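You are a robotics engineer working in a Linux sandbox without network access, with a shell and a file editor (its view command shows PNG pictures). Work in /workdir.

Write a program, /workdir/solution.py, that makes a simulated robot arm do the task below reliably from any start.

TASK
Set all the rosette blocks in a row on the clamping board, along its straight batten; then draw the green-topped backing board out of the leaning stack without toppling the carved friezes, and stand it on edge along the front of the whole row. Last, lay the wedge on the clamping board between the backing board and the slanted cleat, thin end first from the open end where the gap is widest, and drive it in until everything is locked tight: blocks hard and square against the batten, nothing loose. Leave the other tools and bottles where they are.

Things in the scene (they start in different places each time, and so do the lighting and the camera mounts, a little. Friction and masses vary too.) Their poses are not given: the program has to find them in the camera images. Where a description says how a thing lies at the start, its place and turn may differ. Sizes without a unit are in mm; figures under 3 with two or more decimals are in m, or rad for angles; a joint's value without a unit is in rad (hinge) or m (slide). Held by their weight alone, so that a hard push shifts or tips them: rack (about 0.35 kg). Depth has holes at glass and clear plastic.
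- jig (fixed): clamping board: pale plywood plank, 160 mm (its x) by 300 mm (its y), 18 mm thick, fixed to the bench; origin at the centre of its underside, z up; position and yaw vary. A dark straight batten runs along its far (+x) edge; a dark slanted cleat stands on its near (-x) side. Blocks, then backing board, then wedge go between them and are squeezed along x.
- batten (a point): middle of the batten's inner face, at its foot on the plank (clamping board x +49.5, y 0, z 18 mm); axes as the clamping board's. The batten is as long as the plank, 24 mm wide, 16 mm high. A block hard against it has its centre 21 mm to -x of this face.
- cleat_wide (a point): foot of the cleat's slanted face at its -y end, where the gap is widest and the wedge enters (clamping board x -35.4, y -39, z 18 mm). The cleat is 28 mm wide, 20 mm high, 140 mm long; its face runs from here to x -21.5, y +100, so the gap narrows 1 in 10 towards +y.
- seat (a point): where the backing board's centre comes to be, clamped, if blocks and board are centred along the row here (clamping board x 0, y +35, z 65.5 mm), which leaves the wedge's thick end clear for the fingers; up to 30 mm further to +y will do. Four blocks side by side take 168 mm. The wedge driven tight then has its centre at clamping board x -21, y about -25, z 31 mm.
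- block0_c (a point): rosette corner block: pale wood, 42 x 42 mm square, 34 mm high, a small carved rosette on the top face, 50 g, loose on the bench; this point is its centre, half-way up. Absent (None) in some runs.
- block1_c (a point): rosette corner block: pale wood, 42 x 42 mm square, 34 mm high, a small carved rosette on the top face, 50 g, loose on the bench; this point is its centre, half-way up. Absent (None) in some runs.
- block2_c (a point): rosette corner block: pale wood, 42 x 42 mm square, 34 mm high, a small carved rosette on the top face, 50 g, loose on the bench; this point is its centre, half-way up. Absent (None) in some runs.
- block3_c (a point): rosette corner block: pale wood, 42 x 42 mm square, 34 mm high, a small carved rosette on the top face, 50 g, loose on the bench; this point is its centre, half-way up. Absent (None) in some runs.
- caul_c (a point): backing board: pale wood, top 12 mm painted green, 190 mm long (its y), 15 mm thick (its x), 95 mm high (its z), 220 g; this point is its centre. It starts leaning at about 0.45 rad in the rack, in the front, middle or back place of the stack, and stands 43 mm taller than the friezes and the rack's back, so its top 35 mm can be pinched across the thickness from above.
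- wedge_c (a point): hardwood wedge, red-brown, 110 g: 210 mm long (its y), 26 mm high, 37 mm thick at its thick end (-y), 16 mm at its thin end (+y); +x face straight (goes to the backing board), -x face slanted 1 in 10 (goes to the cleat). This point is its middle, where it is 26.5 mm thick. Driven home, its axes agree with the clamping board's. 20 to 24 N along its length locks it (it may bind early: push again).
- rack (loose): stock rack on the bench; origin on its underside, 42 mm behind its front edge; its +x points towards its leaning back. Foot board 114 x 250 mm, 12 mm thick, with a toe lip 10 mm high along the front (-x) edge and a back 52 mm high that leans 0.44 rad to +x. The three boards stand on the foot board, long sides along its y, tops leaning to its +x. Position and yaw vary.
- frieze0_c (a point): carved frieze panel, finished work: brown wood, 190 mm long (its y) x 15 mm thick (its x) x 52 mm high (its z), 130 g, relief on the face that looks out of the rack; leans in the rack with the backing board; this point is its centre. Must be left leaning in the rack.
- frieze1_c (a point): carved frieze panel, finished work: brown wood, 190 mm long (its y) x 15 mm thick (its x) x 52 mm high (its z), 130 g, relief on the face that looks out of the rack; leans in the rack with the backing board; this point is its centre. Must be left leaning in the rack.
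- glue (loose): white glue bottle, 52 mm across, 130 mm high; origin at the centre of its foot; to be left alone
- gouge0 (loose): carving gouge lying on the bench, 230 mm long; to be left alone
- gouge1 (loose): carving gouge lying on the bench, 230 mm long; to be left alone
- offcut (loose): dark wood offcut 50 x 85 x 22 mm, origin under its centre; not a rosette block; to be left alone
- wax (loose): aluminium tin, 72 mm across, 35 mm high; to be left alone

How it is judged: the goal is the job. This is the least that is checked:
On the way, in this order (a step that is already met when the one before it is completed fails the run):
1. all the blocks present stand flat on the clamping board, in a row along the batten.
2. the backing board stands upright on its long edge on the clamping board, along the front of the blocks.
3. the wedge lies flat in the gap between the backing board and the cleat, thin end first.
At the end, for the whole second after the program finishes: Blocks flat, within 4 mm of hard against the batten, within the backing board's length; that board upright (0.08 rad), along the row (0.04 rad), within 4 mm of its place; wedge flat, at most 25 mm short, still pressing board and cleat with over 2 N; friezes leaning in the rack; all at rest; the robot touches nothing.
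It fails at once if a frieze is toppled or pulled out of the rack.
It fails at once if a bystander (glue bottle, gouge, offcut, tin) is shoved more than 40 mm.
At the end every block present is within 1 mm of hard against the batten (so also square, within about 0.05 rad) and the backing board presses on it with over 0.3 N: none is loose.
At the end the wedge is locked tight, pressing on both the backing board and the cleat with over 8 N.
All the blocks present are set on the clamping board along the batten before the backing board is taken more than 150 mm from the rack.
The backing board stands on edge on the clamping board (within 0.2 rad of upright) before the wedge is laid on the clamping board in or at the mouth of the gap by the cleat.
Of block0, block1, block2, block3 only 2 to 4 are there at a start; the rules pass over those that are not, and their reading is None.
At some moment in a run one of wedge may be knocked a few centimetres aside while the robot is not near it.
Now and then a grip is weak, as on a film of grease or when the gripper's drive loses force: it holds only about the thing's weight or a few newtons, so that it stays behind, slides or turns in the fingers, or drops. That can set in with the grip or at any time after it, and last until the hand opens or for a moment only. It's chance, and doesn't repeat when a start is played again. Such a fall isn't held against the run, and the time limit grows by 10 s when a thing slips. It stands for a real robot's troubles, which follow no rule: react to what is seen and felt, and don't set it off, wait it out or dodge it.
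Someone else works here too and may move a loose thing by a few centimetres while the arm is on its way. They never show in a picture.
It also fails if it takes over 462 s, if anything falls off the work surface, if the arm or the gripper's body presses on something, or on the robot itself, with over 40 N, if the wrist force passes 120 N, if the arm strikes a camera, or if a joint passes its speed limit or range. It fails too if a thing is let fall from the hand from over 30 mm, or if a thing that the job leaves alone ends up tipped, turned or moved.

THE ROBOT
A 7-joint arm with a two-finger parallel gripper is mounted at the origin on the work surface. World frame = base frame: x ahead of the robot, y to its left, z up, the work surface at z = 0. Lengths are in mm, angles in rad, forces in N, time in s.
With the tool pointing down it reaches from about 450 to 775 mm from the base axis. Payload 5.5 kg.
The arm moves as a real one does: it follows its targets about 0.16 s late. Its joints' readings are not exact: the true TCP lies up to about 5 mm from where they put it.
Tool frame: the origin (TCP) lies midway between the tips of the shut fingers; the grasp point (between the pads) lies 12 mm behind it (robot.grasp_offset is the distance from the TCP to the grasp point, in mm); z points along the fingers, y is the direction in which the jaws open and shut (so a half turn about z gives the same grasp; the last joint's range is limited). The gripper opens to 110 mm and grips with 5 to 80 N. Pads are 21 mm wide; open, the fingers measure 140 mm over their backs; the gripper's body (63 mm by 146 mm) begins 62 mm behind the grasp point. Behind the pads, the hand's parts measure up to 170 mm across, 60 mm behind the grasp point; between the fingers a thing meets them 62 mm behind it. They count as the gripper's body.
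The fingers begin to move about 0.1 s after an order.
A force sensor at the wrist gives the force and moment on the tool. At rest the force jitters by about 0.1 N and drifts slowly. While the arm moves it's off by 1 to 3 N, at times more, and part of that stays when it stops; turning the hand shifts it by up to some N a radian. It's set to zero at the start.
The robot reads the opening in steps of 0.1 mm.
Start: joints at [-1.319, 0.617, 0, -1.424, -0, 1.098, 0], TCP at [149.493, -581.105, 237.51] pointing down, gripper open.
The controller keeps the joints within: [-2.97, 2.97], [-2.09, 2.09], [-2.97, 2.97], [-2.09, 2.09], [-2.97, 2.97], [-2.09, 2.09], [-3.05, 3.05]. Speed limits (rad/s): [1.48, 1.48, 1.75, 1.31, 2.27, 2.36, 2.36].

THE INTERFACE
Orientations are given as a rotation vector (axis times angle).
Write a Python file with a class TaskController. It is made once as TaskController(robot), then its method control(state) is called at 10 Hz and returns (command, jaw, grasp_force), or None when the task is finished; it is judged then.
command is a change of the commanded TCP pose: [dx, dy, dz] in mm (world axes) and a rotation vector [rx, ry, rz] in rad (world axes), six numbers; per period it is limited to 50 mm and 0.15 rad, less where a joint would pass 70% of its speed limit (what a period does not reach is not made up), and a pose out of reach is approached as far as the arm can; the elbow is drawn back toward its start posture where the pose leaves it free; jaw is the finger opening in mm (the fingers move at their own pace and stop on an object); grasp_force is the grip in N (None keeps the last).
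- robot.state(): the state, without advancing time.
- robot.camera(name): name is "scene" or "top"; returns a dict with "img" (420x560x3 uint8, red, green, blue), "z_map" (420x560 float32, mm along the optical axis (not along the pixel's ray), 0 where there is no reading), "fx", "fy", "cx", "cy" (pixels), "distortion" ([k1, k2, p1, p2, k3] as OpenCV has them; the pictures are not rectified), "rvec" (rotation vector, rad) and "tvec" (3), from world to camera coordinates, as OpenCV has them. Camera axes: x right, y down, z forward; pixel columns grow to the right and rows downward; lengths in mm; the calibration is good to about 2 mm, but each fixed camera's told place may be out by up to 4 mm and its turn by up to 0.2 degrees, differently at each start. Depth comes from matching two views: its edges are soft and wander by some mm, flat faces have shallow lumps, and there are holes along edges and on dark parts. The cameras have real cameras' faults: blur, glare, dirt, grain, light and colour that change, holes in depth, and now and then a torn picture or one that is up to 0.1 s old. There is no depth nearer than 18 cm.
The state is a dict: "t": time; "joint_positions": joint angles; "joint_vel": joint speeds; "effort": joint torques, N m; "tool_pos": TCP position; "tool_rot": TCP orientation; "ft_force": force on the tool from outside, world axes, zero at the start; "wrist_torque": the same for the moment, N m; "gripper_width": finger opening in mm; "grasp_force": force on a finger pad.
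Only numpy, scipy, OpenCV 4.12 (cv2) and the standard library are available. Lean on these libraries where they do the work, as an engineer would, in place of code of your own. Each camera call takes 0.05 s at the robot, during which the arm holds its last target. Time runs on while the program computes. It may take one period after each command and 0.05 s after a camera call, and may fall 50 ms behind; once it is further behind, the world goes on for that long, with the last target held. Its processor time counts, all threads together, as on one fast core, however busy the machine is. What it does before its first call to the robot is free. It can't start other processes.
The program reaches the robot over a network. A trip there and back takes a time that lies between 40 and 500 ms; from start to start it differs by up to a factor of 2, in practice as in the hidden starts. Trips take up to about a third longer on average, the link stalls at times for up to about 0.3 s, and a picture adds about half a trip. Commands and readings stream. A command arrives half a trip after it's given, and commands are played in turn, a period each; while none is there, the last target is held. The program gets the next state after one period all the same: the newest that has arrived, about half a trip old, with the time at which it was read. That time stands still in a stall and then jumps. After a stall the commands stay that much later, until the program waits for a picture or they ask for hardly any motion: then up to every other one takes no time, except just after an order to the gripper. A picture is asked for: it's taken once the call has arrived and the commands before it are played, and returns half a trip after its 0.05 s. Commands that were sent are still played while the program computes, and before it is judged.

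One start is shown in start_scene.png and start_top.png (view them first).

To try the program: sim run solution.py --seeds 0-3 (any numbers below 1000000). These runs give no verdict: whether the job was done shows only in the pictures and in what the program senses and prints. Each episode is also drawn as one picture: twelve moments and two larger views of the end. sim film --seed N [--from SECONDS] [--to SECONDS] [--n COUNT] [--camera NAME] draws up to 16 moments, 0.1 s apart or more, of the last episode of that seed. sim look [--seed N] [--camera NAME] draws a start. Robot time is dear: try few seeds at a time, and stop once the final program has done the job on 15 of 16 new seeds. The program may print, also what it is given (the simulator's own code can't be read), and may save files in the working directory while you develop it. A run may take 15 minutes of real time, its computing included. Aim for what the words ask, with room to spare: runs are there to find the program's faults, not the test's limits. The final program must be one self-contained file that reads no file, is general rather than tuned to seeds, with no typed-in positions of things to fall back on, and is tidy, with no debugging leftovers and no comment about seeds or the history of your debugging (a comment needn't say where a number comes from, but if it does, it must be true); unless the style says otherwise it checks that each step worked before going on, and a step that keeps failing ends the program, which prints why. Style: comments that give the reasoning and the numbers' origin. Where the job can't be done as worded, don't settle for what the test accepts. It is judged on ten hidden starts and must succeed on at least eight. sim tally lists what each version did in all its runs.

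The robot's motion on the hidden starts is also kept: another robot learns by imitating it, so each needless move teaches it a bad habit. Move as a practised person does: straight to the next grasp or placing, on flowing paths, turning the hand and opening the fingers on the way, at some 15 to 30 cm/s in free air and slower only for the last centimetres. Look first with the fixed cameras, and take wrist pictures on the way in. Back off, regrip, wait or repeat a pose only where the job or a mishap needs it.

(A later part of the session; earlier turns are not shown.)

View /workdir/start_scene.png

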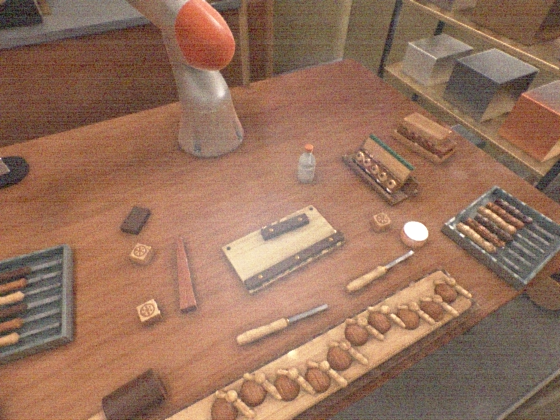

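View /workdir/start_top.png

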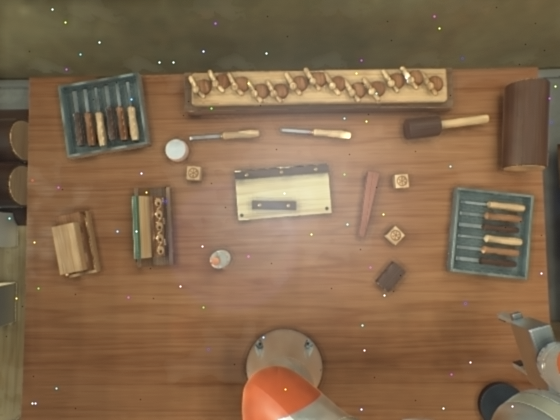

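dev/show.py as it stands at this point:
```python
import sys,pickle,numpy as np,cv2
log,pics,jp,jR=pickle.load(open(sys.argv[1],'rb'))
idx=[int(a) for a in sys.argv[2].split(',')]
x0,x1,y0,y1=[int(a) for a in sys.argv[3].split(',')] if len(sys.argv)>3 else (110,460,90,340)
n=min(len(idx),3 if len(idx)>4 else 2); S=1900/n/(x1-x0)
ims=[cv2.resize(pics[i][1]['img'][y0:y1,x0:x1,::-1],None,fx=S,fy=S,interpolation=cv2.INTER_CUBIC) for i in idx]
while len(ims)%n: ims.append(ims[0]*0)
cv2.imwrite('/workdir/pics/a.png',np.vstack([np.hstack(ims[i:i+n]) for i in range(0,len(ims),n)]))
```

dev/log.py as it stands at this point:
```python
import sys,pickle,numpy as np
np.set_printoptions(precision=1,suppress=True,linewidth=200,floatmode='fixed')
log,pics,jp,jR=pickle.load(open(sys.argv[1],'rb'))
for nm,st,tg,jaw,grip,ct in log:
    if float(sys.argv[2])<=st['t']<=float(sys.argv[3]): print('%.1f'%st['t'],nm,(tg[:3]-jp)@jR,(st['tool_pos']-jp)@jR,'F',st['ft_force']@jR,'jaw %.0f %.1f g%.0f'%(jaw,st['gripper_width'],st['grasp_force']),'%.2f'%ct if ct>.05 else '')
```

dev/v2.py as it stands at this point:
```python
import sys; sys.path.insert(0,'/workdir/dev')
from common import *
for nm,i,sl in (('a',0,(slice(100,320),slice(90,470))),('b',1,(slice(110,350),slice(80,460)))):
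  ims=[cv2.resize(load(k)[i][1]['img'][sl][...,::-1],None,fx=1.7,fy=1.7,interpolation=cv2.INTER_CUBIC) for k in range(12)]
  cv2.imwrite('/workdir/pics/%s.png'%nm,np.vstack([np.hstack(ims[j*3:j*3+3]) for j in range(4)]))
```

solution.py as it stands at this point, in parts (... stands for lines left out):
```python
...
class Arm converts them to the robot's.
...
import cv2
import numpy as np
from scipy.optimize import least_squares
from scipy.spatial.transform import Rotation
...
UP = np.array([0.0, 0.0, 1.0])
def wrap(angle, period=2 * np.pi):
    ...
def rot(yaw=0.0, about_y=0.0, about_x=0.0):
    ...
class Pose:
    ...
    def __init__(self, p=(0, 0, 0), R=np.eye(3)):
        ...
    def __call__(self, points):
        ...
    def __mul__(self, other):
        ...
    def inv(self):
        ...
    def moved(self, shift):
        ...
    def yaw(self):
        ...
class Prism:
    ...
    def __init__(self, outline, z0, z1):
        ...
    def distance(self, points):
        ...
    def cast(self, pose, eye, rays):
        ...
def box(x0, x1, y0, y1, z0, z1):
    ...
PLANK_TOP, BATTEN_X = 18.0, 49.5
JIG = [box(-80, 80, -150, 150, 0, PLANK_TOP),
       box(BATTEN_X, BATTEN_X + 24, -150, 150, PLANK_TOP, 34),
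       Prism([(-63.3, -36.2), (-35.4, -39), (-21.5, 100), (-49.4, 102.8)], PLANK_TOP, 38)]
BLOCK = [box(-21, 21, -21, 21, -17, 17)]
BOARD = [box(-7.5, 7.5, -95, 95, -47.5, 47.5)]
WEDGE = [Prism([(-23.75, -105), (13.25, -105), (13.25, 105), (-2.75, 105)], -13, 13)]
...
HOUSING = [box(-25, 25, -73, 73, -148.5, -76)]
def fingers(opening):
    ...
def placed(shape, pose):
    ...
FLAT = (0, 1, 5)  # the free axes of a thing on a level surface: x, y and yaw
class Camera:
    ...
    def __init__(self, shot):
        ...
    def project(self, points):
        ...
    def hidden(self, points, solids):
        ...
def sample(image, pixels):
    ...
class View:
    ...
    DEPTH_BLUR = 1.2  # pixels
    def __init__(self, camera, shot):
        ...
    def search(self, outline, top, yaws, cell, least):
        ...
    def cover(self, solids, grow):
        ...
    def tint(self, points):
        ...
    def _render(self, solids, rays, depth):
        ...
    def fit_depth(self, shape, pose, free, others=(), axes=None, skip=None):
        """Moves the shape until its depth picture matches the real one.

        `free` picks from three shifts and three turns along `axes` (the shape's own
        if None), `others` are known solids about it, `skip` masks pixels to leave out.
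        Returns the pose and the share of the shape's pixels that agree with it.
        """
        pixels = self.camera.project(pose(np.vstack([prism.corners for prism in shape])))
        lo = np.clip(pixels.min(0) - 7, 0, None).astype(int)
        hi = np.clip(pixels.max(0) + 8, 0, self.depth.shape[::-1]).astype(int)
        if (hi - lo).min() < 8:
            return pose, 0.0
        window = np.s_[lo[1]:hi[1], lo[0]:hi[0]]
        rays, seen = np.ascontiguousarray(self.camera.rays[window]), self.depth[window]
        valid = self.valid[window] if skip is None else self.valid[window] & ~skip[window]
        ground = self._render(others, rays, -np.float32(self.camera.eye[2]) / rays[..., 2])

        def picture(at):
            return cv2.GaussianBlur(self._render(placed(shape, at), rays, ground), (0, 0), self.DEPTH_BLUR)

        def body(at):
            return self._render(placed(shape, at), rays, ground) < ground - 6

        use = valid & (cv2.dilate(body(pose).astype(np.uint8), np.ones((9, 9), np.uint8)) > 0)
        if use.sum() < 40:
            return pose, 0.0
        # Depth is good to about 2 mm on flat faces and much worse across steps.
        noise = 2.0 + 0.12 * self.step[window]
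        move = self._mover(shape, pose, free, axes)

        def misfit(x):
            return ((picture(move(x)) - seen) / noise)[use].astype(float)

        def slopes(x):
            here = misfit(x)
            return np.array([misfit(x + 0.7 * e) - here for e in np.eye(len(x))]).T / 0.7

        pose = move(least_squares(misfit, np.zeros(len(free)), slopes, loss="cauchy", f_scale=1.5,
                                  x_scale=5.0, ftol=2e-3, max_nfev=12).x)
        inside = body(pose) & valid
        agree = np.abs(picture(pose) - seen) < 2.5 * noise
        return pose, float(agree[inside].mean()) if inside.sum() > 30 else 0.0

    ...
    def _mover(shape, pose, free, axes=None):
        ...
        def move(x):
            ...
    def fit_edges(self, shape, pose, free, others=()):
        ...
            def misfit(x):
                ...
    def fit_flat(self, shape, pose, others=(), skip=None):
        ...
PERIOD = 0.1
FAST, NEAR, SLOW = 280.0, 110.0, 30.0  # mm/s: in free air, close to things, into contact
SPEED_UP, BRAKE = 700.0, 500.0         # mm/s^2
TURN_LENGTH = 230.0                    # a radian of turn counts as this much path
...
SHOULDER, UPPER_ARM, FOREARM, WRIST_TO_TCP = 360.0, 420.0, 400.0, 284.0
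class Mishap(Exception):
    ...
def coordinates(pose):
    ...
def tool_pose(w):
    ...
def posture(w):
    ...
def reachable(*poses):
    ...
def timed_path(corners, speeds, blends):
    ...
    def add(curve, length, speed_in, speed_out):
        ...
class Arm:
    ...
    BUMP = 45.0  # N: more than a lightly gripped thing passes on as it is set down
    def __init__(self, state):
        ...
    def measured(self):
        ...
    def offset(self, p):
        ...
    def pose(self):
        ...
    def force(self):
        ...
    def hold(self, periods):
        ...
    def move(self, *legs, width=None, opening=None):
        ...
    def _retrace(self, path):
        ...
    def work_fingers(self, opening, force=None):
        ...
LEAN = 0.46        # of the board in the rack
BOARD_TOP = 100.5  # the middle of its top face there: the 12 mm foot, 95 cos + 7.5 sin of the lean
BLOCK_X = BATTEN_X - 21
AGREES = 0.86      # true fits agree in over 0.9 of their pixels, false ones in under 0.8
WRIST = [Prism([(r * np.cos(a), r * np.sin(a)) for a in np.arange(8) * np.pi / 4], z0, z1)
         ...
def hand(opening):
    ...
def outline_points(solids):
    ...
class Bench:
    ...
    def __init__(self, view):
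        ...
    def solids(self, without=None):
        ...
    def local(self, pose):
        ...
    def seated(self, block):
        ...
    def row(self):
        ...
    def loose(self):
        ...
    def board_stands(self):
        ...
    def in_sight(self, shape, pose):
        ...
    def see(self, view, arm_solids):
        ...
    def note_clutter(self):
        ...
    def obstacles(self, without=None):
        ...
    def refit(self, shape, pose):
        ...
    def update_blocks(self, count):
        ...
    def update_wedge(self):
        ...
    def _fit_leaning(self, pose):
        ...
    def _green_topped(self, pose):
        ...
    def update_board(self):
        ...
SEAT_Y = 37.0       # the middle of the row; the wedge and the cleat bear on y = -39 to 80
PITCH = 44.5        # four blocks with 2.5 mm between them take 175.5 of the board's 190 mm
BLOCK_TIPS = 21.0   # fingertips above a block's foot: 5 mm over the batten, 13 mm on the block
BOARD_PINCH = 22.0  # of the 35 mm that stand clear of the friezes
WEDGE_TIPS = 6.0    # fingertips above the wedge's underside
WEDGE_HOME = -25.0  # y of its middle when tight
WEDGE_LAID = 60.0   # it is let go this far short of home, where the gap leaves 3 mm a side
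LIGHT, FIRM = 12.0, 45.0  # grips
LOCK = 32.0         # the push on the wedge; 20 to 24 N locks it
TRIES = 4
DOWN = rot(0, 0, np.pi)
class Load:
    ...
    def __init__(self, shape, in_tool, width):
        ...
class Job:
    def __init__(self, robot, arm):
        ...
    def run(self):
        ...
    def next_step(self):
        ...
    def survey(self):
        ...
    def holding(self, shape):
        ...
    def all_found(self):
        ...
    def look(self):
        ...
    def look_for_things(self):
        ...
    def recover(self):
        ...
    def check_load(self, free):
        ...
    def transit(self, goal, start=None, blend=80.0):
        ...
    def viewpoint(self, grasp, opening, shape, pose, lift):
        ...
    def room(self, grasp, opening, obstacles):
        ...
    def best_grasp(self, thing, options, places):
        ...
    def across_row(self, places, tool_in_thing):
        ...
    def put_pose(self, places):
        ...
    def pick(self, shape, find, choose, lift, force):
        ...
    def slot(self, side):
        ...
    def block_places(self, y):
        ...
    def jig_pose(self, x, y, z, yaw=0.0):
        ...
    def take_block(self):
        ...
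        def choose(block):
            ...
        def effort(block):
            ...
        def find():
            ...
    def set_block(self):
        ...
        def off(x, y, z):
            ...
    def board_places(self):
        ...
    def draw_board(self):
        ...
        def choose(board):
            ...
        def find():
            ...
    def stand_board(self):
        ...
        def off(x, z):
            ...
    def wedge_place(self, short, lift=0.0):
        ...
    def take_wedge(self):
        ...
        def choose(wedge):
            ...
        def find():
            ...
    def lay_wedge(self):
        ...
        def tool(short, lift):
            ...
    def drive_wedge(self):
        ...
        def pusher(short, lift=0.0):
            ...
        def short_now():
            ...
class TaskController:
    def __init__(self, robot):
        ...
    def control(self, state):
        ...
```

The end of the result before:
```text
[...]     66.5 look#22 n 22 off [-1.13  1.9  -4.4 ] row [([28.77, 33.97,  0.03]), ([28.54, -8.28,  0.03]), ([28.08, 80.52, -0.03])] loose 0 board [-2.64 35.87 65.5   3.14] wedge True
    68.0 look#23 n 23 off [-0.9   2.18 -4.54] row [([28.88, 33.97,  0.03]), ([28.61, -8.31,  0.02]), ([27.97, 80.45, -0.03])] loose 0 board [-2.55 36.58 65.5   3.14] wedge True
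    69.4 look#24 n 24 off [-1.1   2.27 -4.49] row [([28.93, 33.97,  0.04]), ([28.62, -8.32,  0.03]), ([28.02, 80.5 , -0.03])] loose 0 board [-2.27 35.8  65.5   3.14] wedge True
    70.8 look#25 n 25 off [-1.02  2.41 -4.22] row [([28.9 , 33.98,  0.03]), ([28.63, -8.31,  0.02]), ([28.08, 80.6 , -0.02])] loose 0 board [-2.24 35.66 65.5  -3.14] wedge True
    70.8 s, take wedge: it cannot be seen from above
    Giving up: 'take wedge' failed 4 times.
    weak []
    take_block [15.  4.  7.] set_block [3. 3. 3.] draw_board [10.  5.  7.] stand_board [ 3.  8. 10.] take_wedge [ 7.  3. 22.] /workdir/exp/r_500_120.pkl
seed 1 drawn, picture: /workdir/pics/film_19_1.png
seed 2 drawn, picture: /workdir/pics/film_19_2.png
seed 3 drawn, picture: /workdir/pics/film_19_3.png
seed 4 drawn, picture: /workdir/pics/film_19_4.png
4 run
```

```bash
cd /workdir; python3 dev/show.py exp/r_590_101.pkl 1,6,7,8 60,460,60,360; cp pics/a.png pics/b.png; python3 dev/show.py exp/r_500_120.pkl 4,5,6,7 60,460,60,360; python3 dev/log.py exp/r_590_101.pkl 0 4.7 | awk 'NR%2'; python3 dev/log.py exp/r_510_101.pkl 0 4.7| awk 'NR%2';  python3 dev/log.py exp/r_500_120.pkl 32.5 37.5| awk 'NR%2'
```

View /workdir/pics/a.png

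View /workdir/pics/b.png

```text
0.0 take_block [-322.4 -742.6  237.5] [-324.4 -744.8  237.5] F [0.0 0.0 0.0] jaw 110 110.5 g0 1.48
1.2 take_block [-306.5 -724.6  237.5] [-324.4 -744.8  237.5] F [-0.0  0.0 -0.0] jaw 110 110.5 g0 
1.4 take_block [-276.5 -690.9  237.5] [-324.4 -744.8  237.5] F [-0.1 -0.1 -0.0] jaw 110 110.5 g0 
1.6 take_block [-244.4 -654.9  237.5] [-324.3 -744.7  237.5] F [-0.3 -0.2  0.1] jaw 62 110.5 g0 
1.8 take_block [-212.4 -618.9  237.5] [-318.5 -738.1  237.5] F [-1.2 -1.3 -0.1] jaw 62 110.5 g0 
2.0 take_block [-180.4 -582.9  237.5] [-300.7 -718.5  237.5] F [-2.0 -0.8 -0.6] jaw 62 110.5 g0 
2.1 take_block [-148.3 -546.9  237.5] [-283.3 -699.1  237.5] F [-0.3  0.0 -0.7] jaw 62 110.5 g0 
2.4 take_block [-116.4 -511.0  235.1] [-241.9 -652.8  237.5] F [0.2 2.0 0.1] jaw 62 62.7 g0 
2.6 take_block [ -93.1 -484.9  210.4] [-212.1 -619.3  237.5] F [-0.9 -0.5  0.2] jaw 62 62.0 g0 
2.8 take_block [ -85.1 -475.9  160.1] [-191.0 -595.7  237.5] F [-0.9 -0.0 -1.4] jaw 62 62.0 g0 
3.0 take_block [ -85.1 -475.9  110.8] [-152.5 -552.3  237.5] F [-0.1 -1.8  0.4] jaw 62 62.0 g0 
3.2 take_block [ -85.1 -475.9   80.9] [-122.1 -518.3  234.6] F [-0.1 -1.5  1.4] jaw 62 62.0 g0 
3.4 take_block [ -85.1 -475.9   71.0] [ -98.9 -492.2  216.4] F [-0.4 -1.2  2.1] jaw 62 62.0 g0 
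3.6 take_block [ -85.1 -475.9   71.0] [ -86.0 -477.9  164.7] F [-0.9 -0.9  0.8] jaw 62 62.0 g0 
3.8 take_block [ -82.0 -476.5   70.3] [ -84.9 -476.2  120.2] F [-2.3 -0.5 -0.2] jaw 62 62.0 g0 0.27
0.0 take_block [-382.2 -668.3  237.5] [-384.9 -669.8  237.5] F [0.0 0.0 0.0] jaw 110 110.5 g0 1.46
1.4 take_block [-359.9 -656.1  237.5] [-385.0 -669.8  237.5] F [-0.1 -0.1  0.1] jaw 110 110.5 g0 
1.6 take_block [-317.8 -633.0  237.5] [-384.9 -669.8  237.5] F [-0.1  0.1 -0.1] jaw 110 110.5 g0 
1.7 take_block [-272.5 -608.1  237.5] [-384.9 -669.8  237.5] F [ 0.0 -0.1  0.1] jaw 62 110.5 g0 
2.0 take_block [-227.1 -583.2  237.5] [-382.7 -668.5  237.5] F [-0.7 -1.2 -0.4] jaw 62 110.5 g0 
2.2 take_block [-181.7 -558.3  237.5] [-364.2 -658.5  237.5] F [-1.7 -0.5 -1.1] jaw 62 110.5 g0 
2.4 take_block [-136.4 -533.4  237.5] [-325.0 -637.4  237.5] F [-0.6 -1.1  1.9] jaw 62 108.9 g0 
2.6 take_block [ -91.9 -509.0  231.4] [-285.5 -615.9  237.5] F [ 0.3 -1.0 -1.6] jaw 62 64.9 g0 
2.8 take_block [ -64.5 -494.0  202.0] [-238.8 -590.3  237.5] F [ 0.3 -1.4 -0.1] jaw 62 62.0 g0 
3.0 take_block [ -58.5 -490.7  151.0] [-199.2 -568.5  237.5] F [ 0.7 -1.4 -1.2] jaw 62 62.0 g0 
3.2 take_block [ -58.5 -490.7  112.6] [-146.3 -539.6  237.5] F [-0.1 -1.1 -0.4] jaw 62 62.0 g0 
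3.4 take_block [ -58.5 -490.7   93.4] [-103.8 -516.3  232.8] F [ 0.3 -1.6  0.6] jaw 62 62.0 g0 
3.6 take_block [ -58.5 -490.7   91.0] [ -71.7 -498.6  209.3] F [1.3 0.1 2.2] jaw 62 62.0 g0 
3.8 take_block [ -58.5 -490.7   91.0] [ -60.8 -492.5  174.6] F [ 0.8 -0.4  0.3] jaw 62 62.0 g0 
32.5 draw_board [-136.4  377.4   87.0] [-138.7  396.6  136.1] F [4.3 0.4 1.4] jaw 35 35.0 g0 
32.8 draw_board [-136.3  376.4   85.1] [-138.9  395.6  130.1] F [4.2 1.7 3.0] jaw 35 35.0 g0 
33.0 draw_board [-136.3  376.4   85.1] [-138.5  390.5  114.7] F [3.7 0.1 1.7] jaw 0 35.0 g0 
33.1 draw_board [-136.3  376.4   85.1] [-137.6  384.4  101.2] F [5.1 1.1 0.3] jaw 0 35.0 g0 
33.4 stand_board [-137.1  381.6   95.6] [-136.5  377.8   88.0] F [ 5.0 -0.1  0.7] jaw 0 35.0 g0 
33.6 stand_board [-138.4  389.2  111.1] [-136.3  376.5   85.3] F [4.4 0.7 1.2] jaw 0 35.0 g0 
33.8 stand_board [-139.7  396.8  126.5] [-136.2  376.1   85.4] F [ 5.6 -7.8  8.1] jaw 0 15.5 g44 
33.8 stand_board [-140.9  404.1  141.9] [-136.2  376.1   85.3] F [ 4.5 -3.7  7.5] jaw 0 15.3 g44 
34.2 stand_board [-141.2  405.4  148.4] [-137.0  380.5   93.6] F [ 5.0 -1.6 -2.0] jaw 0 15.0 g44 
34.4 stand_board [-141.2  405.4  153.5] [-138.1  387.6  107.9] F [ 4.2 -1.3 -1.3] jaw 0 14.9 g44 
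34.5 stand_board [-141.2  405.4  159.5] [-138.9  392.2  117.1] F [ 4.5 -0.2 -1.2] jaw 0 14.9 g44 
34.8 stand_board [-140.3  403.2  166.0] [-140.1  399.5  132.0] F [ 4.4  0.1 -1.7] jaw 0 14.9 g45 
35.0 stand_board [-133.3  384.4  169.3] [-141.0  404.9  144.7] F [ 5.1  0.3 -1.0] jaw 0 14.9 g44 
35.1 stand_board [-119.2  347.1  169.5] [-140.9  405.5  149.1] F [ 4.6  0.8 -1.6] jaw 0 14.9 g44 
35.4 stand_board [-104.3  307.2  169.7] [-140.8  405.6  156.5] F [ 3.8  0.1 -1.7] jaw 0 14.9 g45 
35.6 stand_board [-89.3 267.4 169.9] [-140.5  404.8  162.5] F [ 4.7  0.9 -1.5] jaw 0 14.9 g45 
35.8 stand_board [-74.3 227.6 170.1] [-136.4  393.7  167.7] F [ 5.5  1.0 -1.9] jaw 0 14.9 g45 
36.0 stand_board [-59.4 187.8 170.3] [-126.5  367.5  169.1] F [ 5.6 -1.9 -2.2] jaw 0 14.9 g45 
36.2 stand_board [-44.4 147.9 170.6] [-110.8  326.0  169.5] F [ 6.0  0.9 -2.3] jaw 0 14.9 g45 
36.4 stand_board [-29.4 108.1 170.8] [-95.9 286.3 169.8] F [ 5.5  0.8 -1.8] jaw 0 14.9 g45 
36.6 stand_board [-15.2  70.4 170.4] [-80.9 246.5 170.0] F [ 5.7  1.6 -1.4] jaw 0 14.9 g45 
36.8 stand_board [ -5.8  45.3 167.0] [-67.2 209.9 170.2] F [ 6.9  1.2 -2.7] jaw 0 14.9 g45 
36.9 stand_board [ -2.5  36.5 158.6] [-54.8 176.8 170.3] F [ 6.7  1.9 -3.1] jaw 0 14.9 g45 
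37.2 stand_board [ -2.5  36.5 149.2] [-35.5 125.3 170.6] F [ 7.3  3.4 -3.4] jaw 0 14.9 g45 
37.3 stand_board [ -2.5  36.5 149.2] [-29.9 110.4 170.7] F [ 5.0  3.1 -2.4] jaw 0 14.9 g45
```

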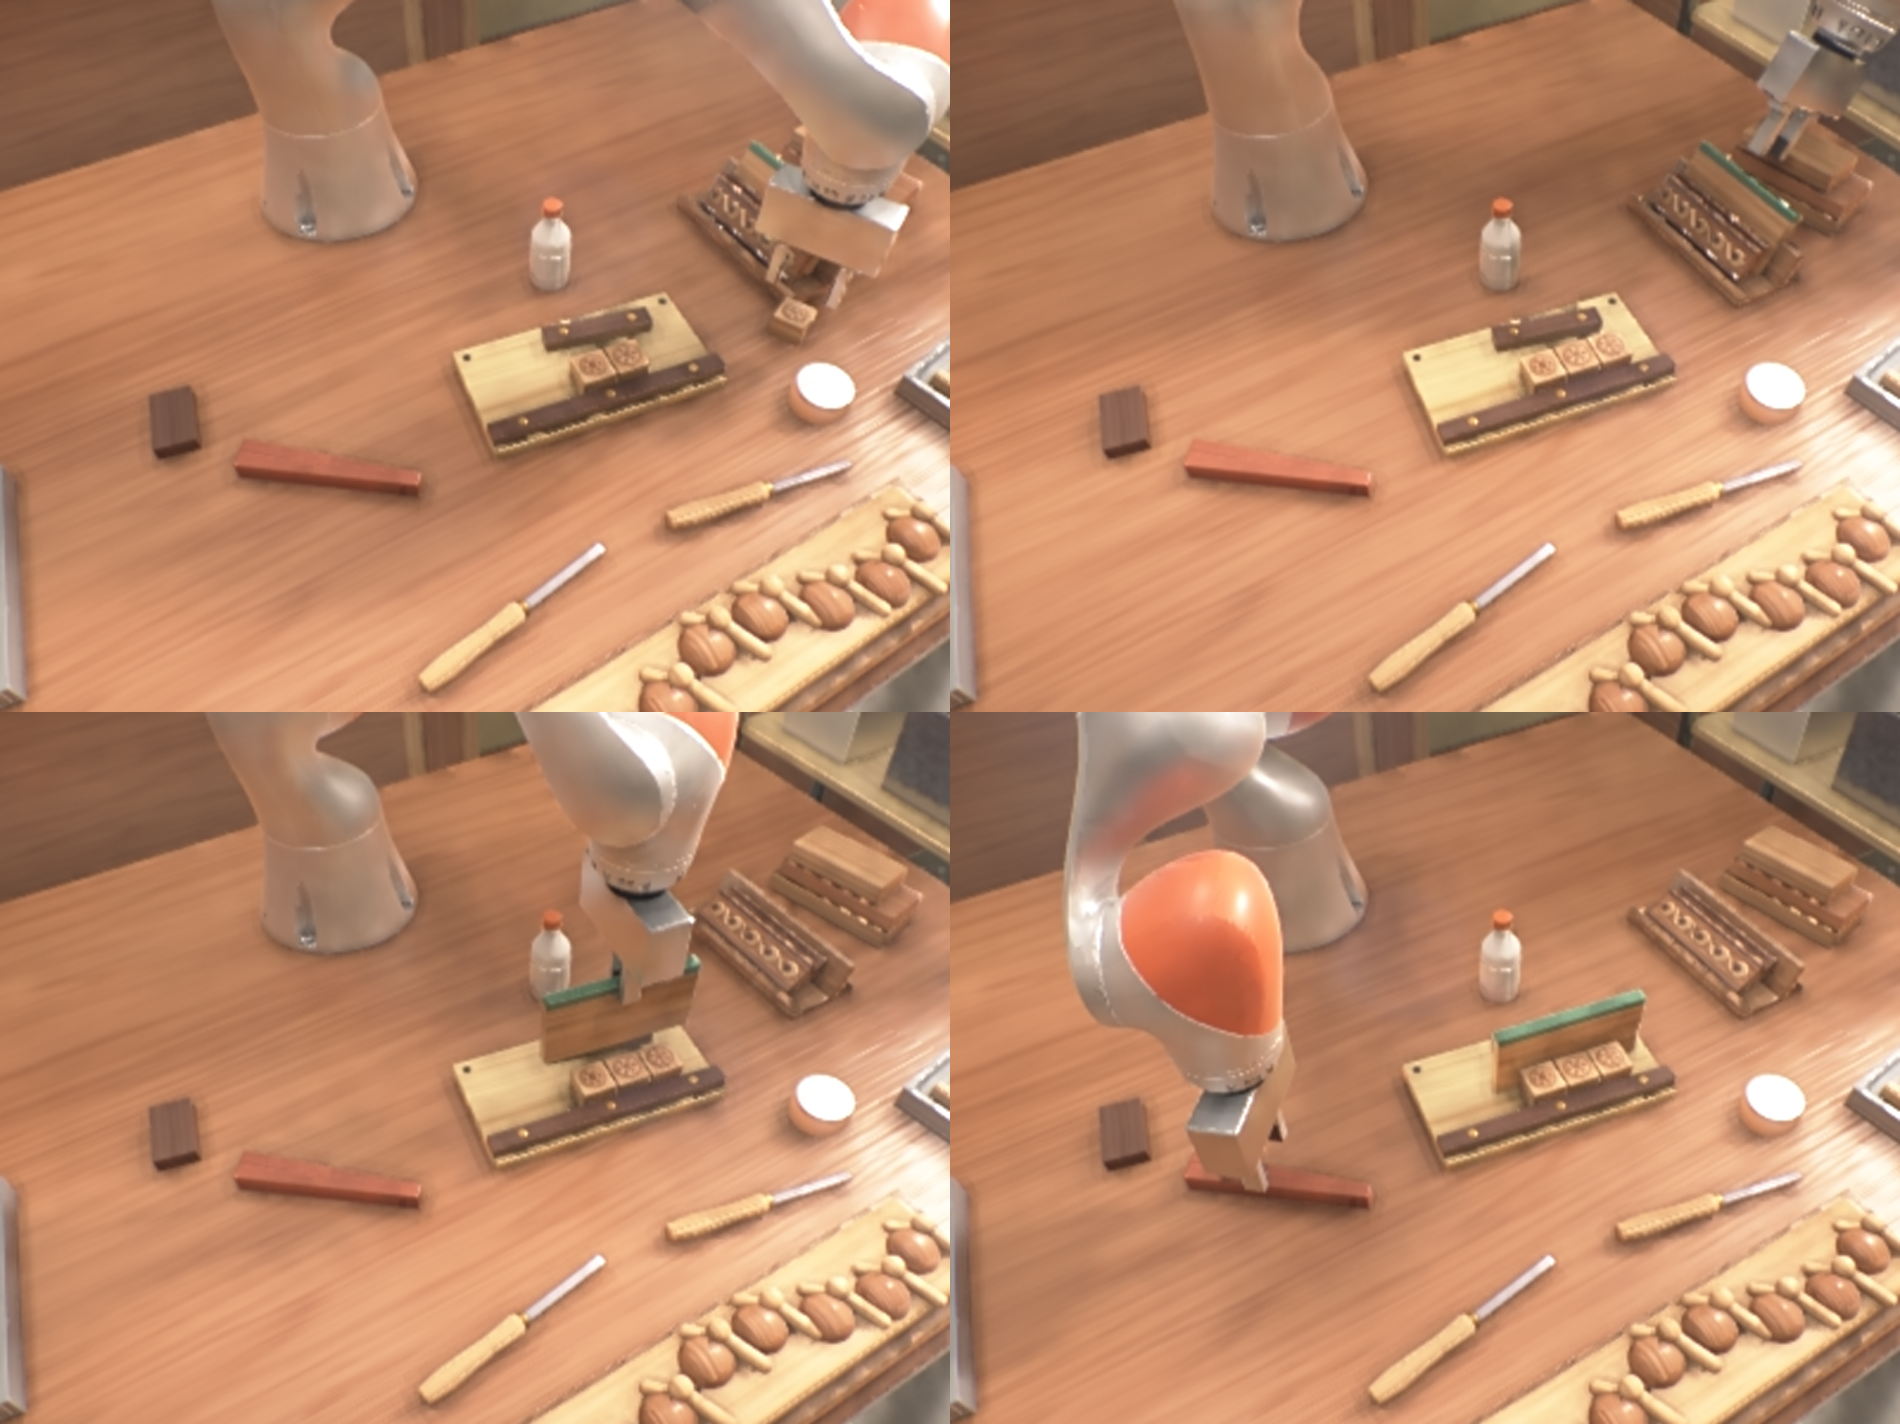

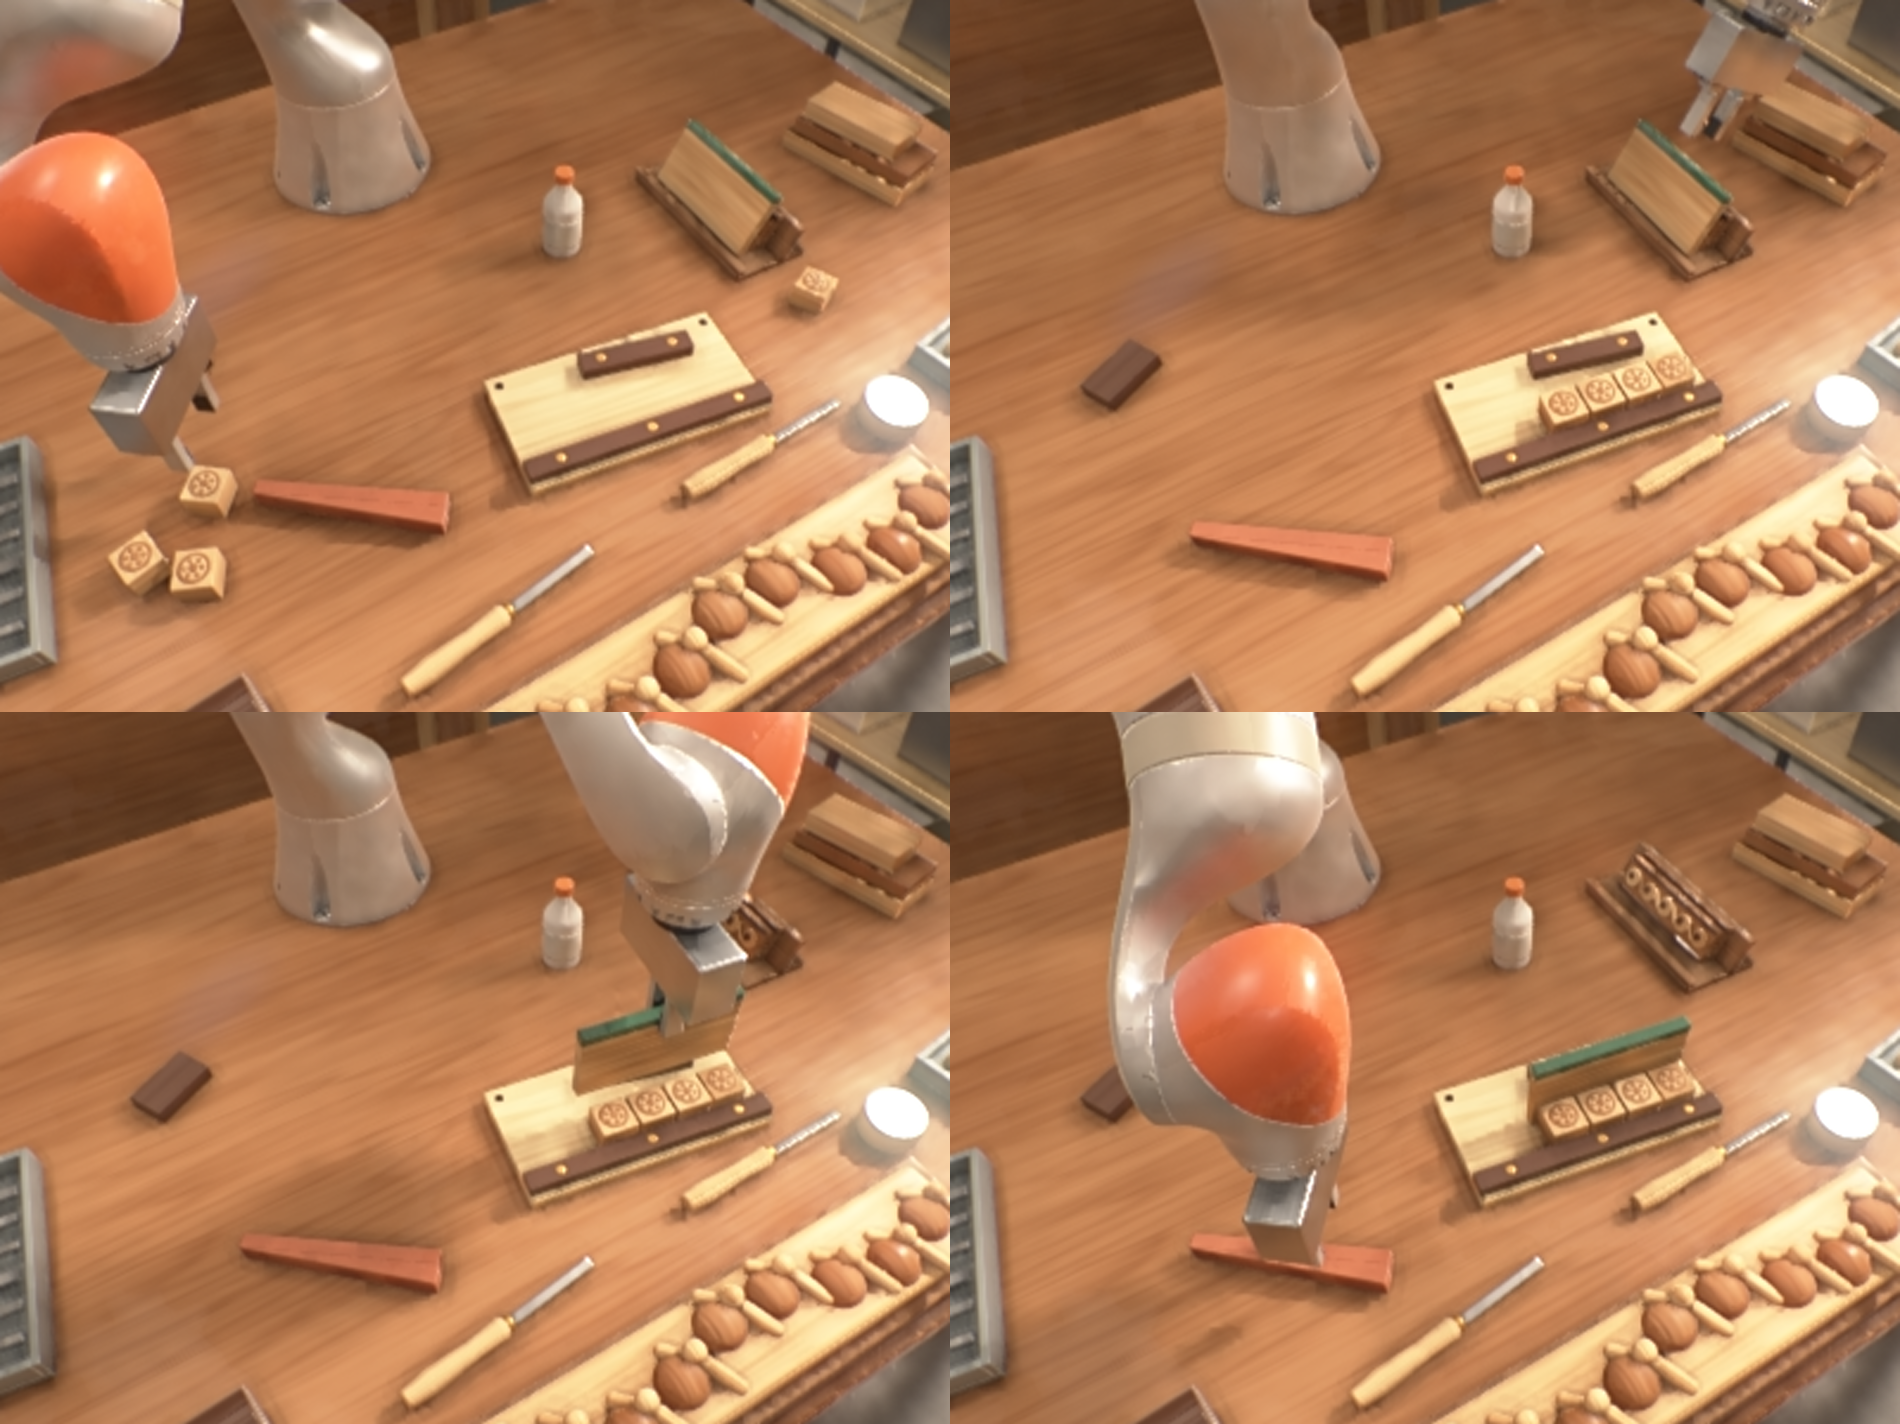

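```bash
cd /workdir; cat > dev/t5.py <<'E'
import sys,glob,pickle; sys.path[:0]=['/workdir','/workdir/dev']
import numpy as np
src=open('/workdir/solution.py').read().replace("2.0 + 0.12 * self.step","2.0 + KK[0] * self.step").replace("ground = self._render(others, rays, -np.float32(self.camera.eye[2]) / rays[..., 2])","ground = self._render(others, rays, -np.float32(self.camera.eye[2]) / rays[..., 2] if KK[1] is None else KK[1][window])")
KK=[.12,None]; exec(src)
np.set_printoptions(precision=2,suppress=True,linewidth=200)
runs=[]
for f in sorted(glob.glob('/workdir/exp/r_*')):
    log,pics,jp,jR=pickle.load(open(f,'rb')); cam=Camera(pics[0][1]); L=[]
    bg=View(cam,pics[0][1]).depth; bg=np.where(bg>0,bg,2000).astype('f4')
    for n,c,st in pics[1:]:
        T=Pose(st['tool_pos'],Rotation.from_rotvec(st['tool_rot']).as_matrix())
        if not any(np.linalg.norm(T.p-o.p)<5 for _,o in L): L.append((View(cam,c),T))
    runs.append((L,bg))
def ev(k,useb,H,verbose=False):
    res=[];rack=[];ags=[];zs=[]
    for L,bg in runs:
        KK[:]=[k,bg if useb else None]; O=[];P=[]
        for V,T in L:
            t=T.moved([0,0,-4])
            for _ in range(2): t,ag=V.fit_depth(H,t,(0,1,2),skip=V.cover(placed(WRIST,t),0))
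            O.append(t.p-T.p);P.append(T.p);ags.append(ag)
        O=np.array(O);P=np.array(P); up=np.array([abs(T.R[2,2])>.97 for _,T in L])
        A=np.c_[np.ones(len(P)),(P-P.mean(0))[:,:2]/500]
        co=np.linalg.solve(A[up].T@A[up]+np.diag([0,.05,.05]),A[up].T@O[up]); r=O-A@co
        res+=list(r[up]); rack+=list(r[~up]); zs.append(co[0])
    print(k,useb,'rms',np.sqrt(np.mean(np.square(res),0)),'rack mean',np.mean(rack,0),'sd',np.std(rack,0),'ag min %.2f'%min(ags),'mean off',np.mean(zs,0))
for k in (.12,.3,.8):
    for b in (0,1): ev(k,b,HOUSING)
for hx,hy,bot in ((24,73,-76),(25,72,-76),(24,72,-76),(25,73,-78),(24,72,-78),(26,73,-76)):
    print(hx,hy,bot,end=': '); ev(.3,0,[box(-hx,hx,-hy,hy,-148.5,bot)])
E
python3 dev/t5.py
```

```text
0.12 0 rms [0.58 0.47 0.43] rack mean [-0.3  -1.16 -1.17] sd [0.85 1.72 1.83] ag min 0.88 mean off [-0.68  1.96 -4.49]
0.12 1 rms [0.51 0.5  0.47] rack mean [-0.73 -0.99  0.31] sd [0.9  2.27 0.74] ag min 0.88 mean off [-0.65  2.04 -4.3 ]
0.3 0 rms [0.61 0.48 0.5 ] rack mean [-0.25 -1.08 -1.3 ] sd [0.81 1.79 2.04] ag min 0.93 mean off [-0.58  1.92 -4.68]
0.3 1 rms [0.54 0.49 0.52] rack mean [-0.64 -0.97  0.19] sd [0.93 1.99 0.65] ag min 0.92 mean off [-0.63  1.99 -4.45]
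0.8 0 rms [0.8  0.58 0.67] rack mean [-0.01 -0.9  -0.6 ] sd [0.99 1.72 2.67] ag min 0.96 mean off [-0.37  1.75 -5.13]
0.8 1 rms [0.7  0.56 0.71] rack mean [-0.65 -1.19  0.59] sd [1.12 2.2  1.15] ag min 0.95 mean off [-0.5   1.86 -4.78]
24 73 -76: 0.3 0 rms [0.6  0.54 0.45] rack mean [ 0.13 -0.48 -0.81] sd [0.68 1.96 2.13] ag min 0.94 mean off [-0.13  1.48 -4.46]
25 72 -76: 0.3 0 rms [0.69 0.5  0.53] rack mean [-0.85 -1.85 -0.87] sd [0.96 1.39 2.12] ag min 0.93 mean off [ 0.2   1.81 -4.65]
24 72 -76: 0.3 0 rms [0.64 0.47 0.48] rack mean [-0.44 -1.29 -0.62] sd [0.81 1.7  2.22] ag min 0.93 mean off [ 0.65  1.36 -4.43]
25 73 -78: 0.3 0 rms [0.59 0.49 0.41] rack mean [-0.28 -1.26 -1.09] sd [0.78 1.74 2.1 ] ag min 0.91 mean off [-0.36  1.81 -5.22]
24 72 -78: 0.3 0 rms [0.63 0.48 0.43] rack mean [-0.42 -1.32 -0.55] sd [0.8  1.75 2.15] ag min 0.91 mean off [ 0.87  1.26 -4.99]
26 73 -76: 0.3 0 rms [0.69 0.52 0.51] rack mean [-0.6  -1.96 -1.36] sd [1.11 1.65 2.31] ag min 0.92 mean off [-1.03  2.31 -4.88]
```

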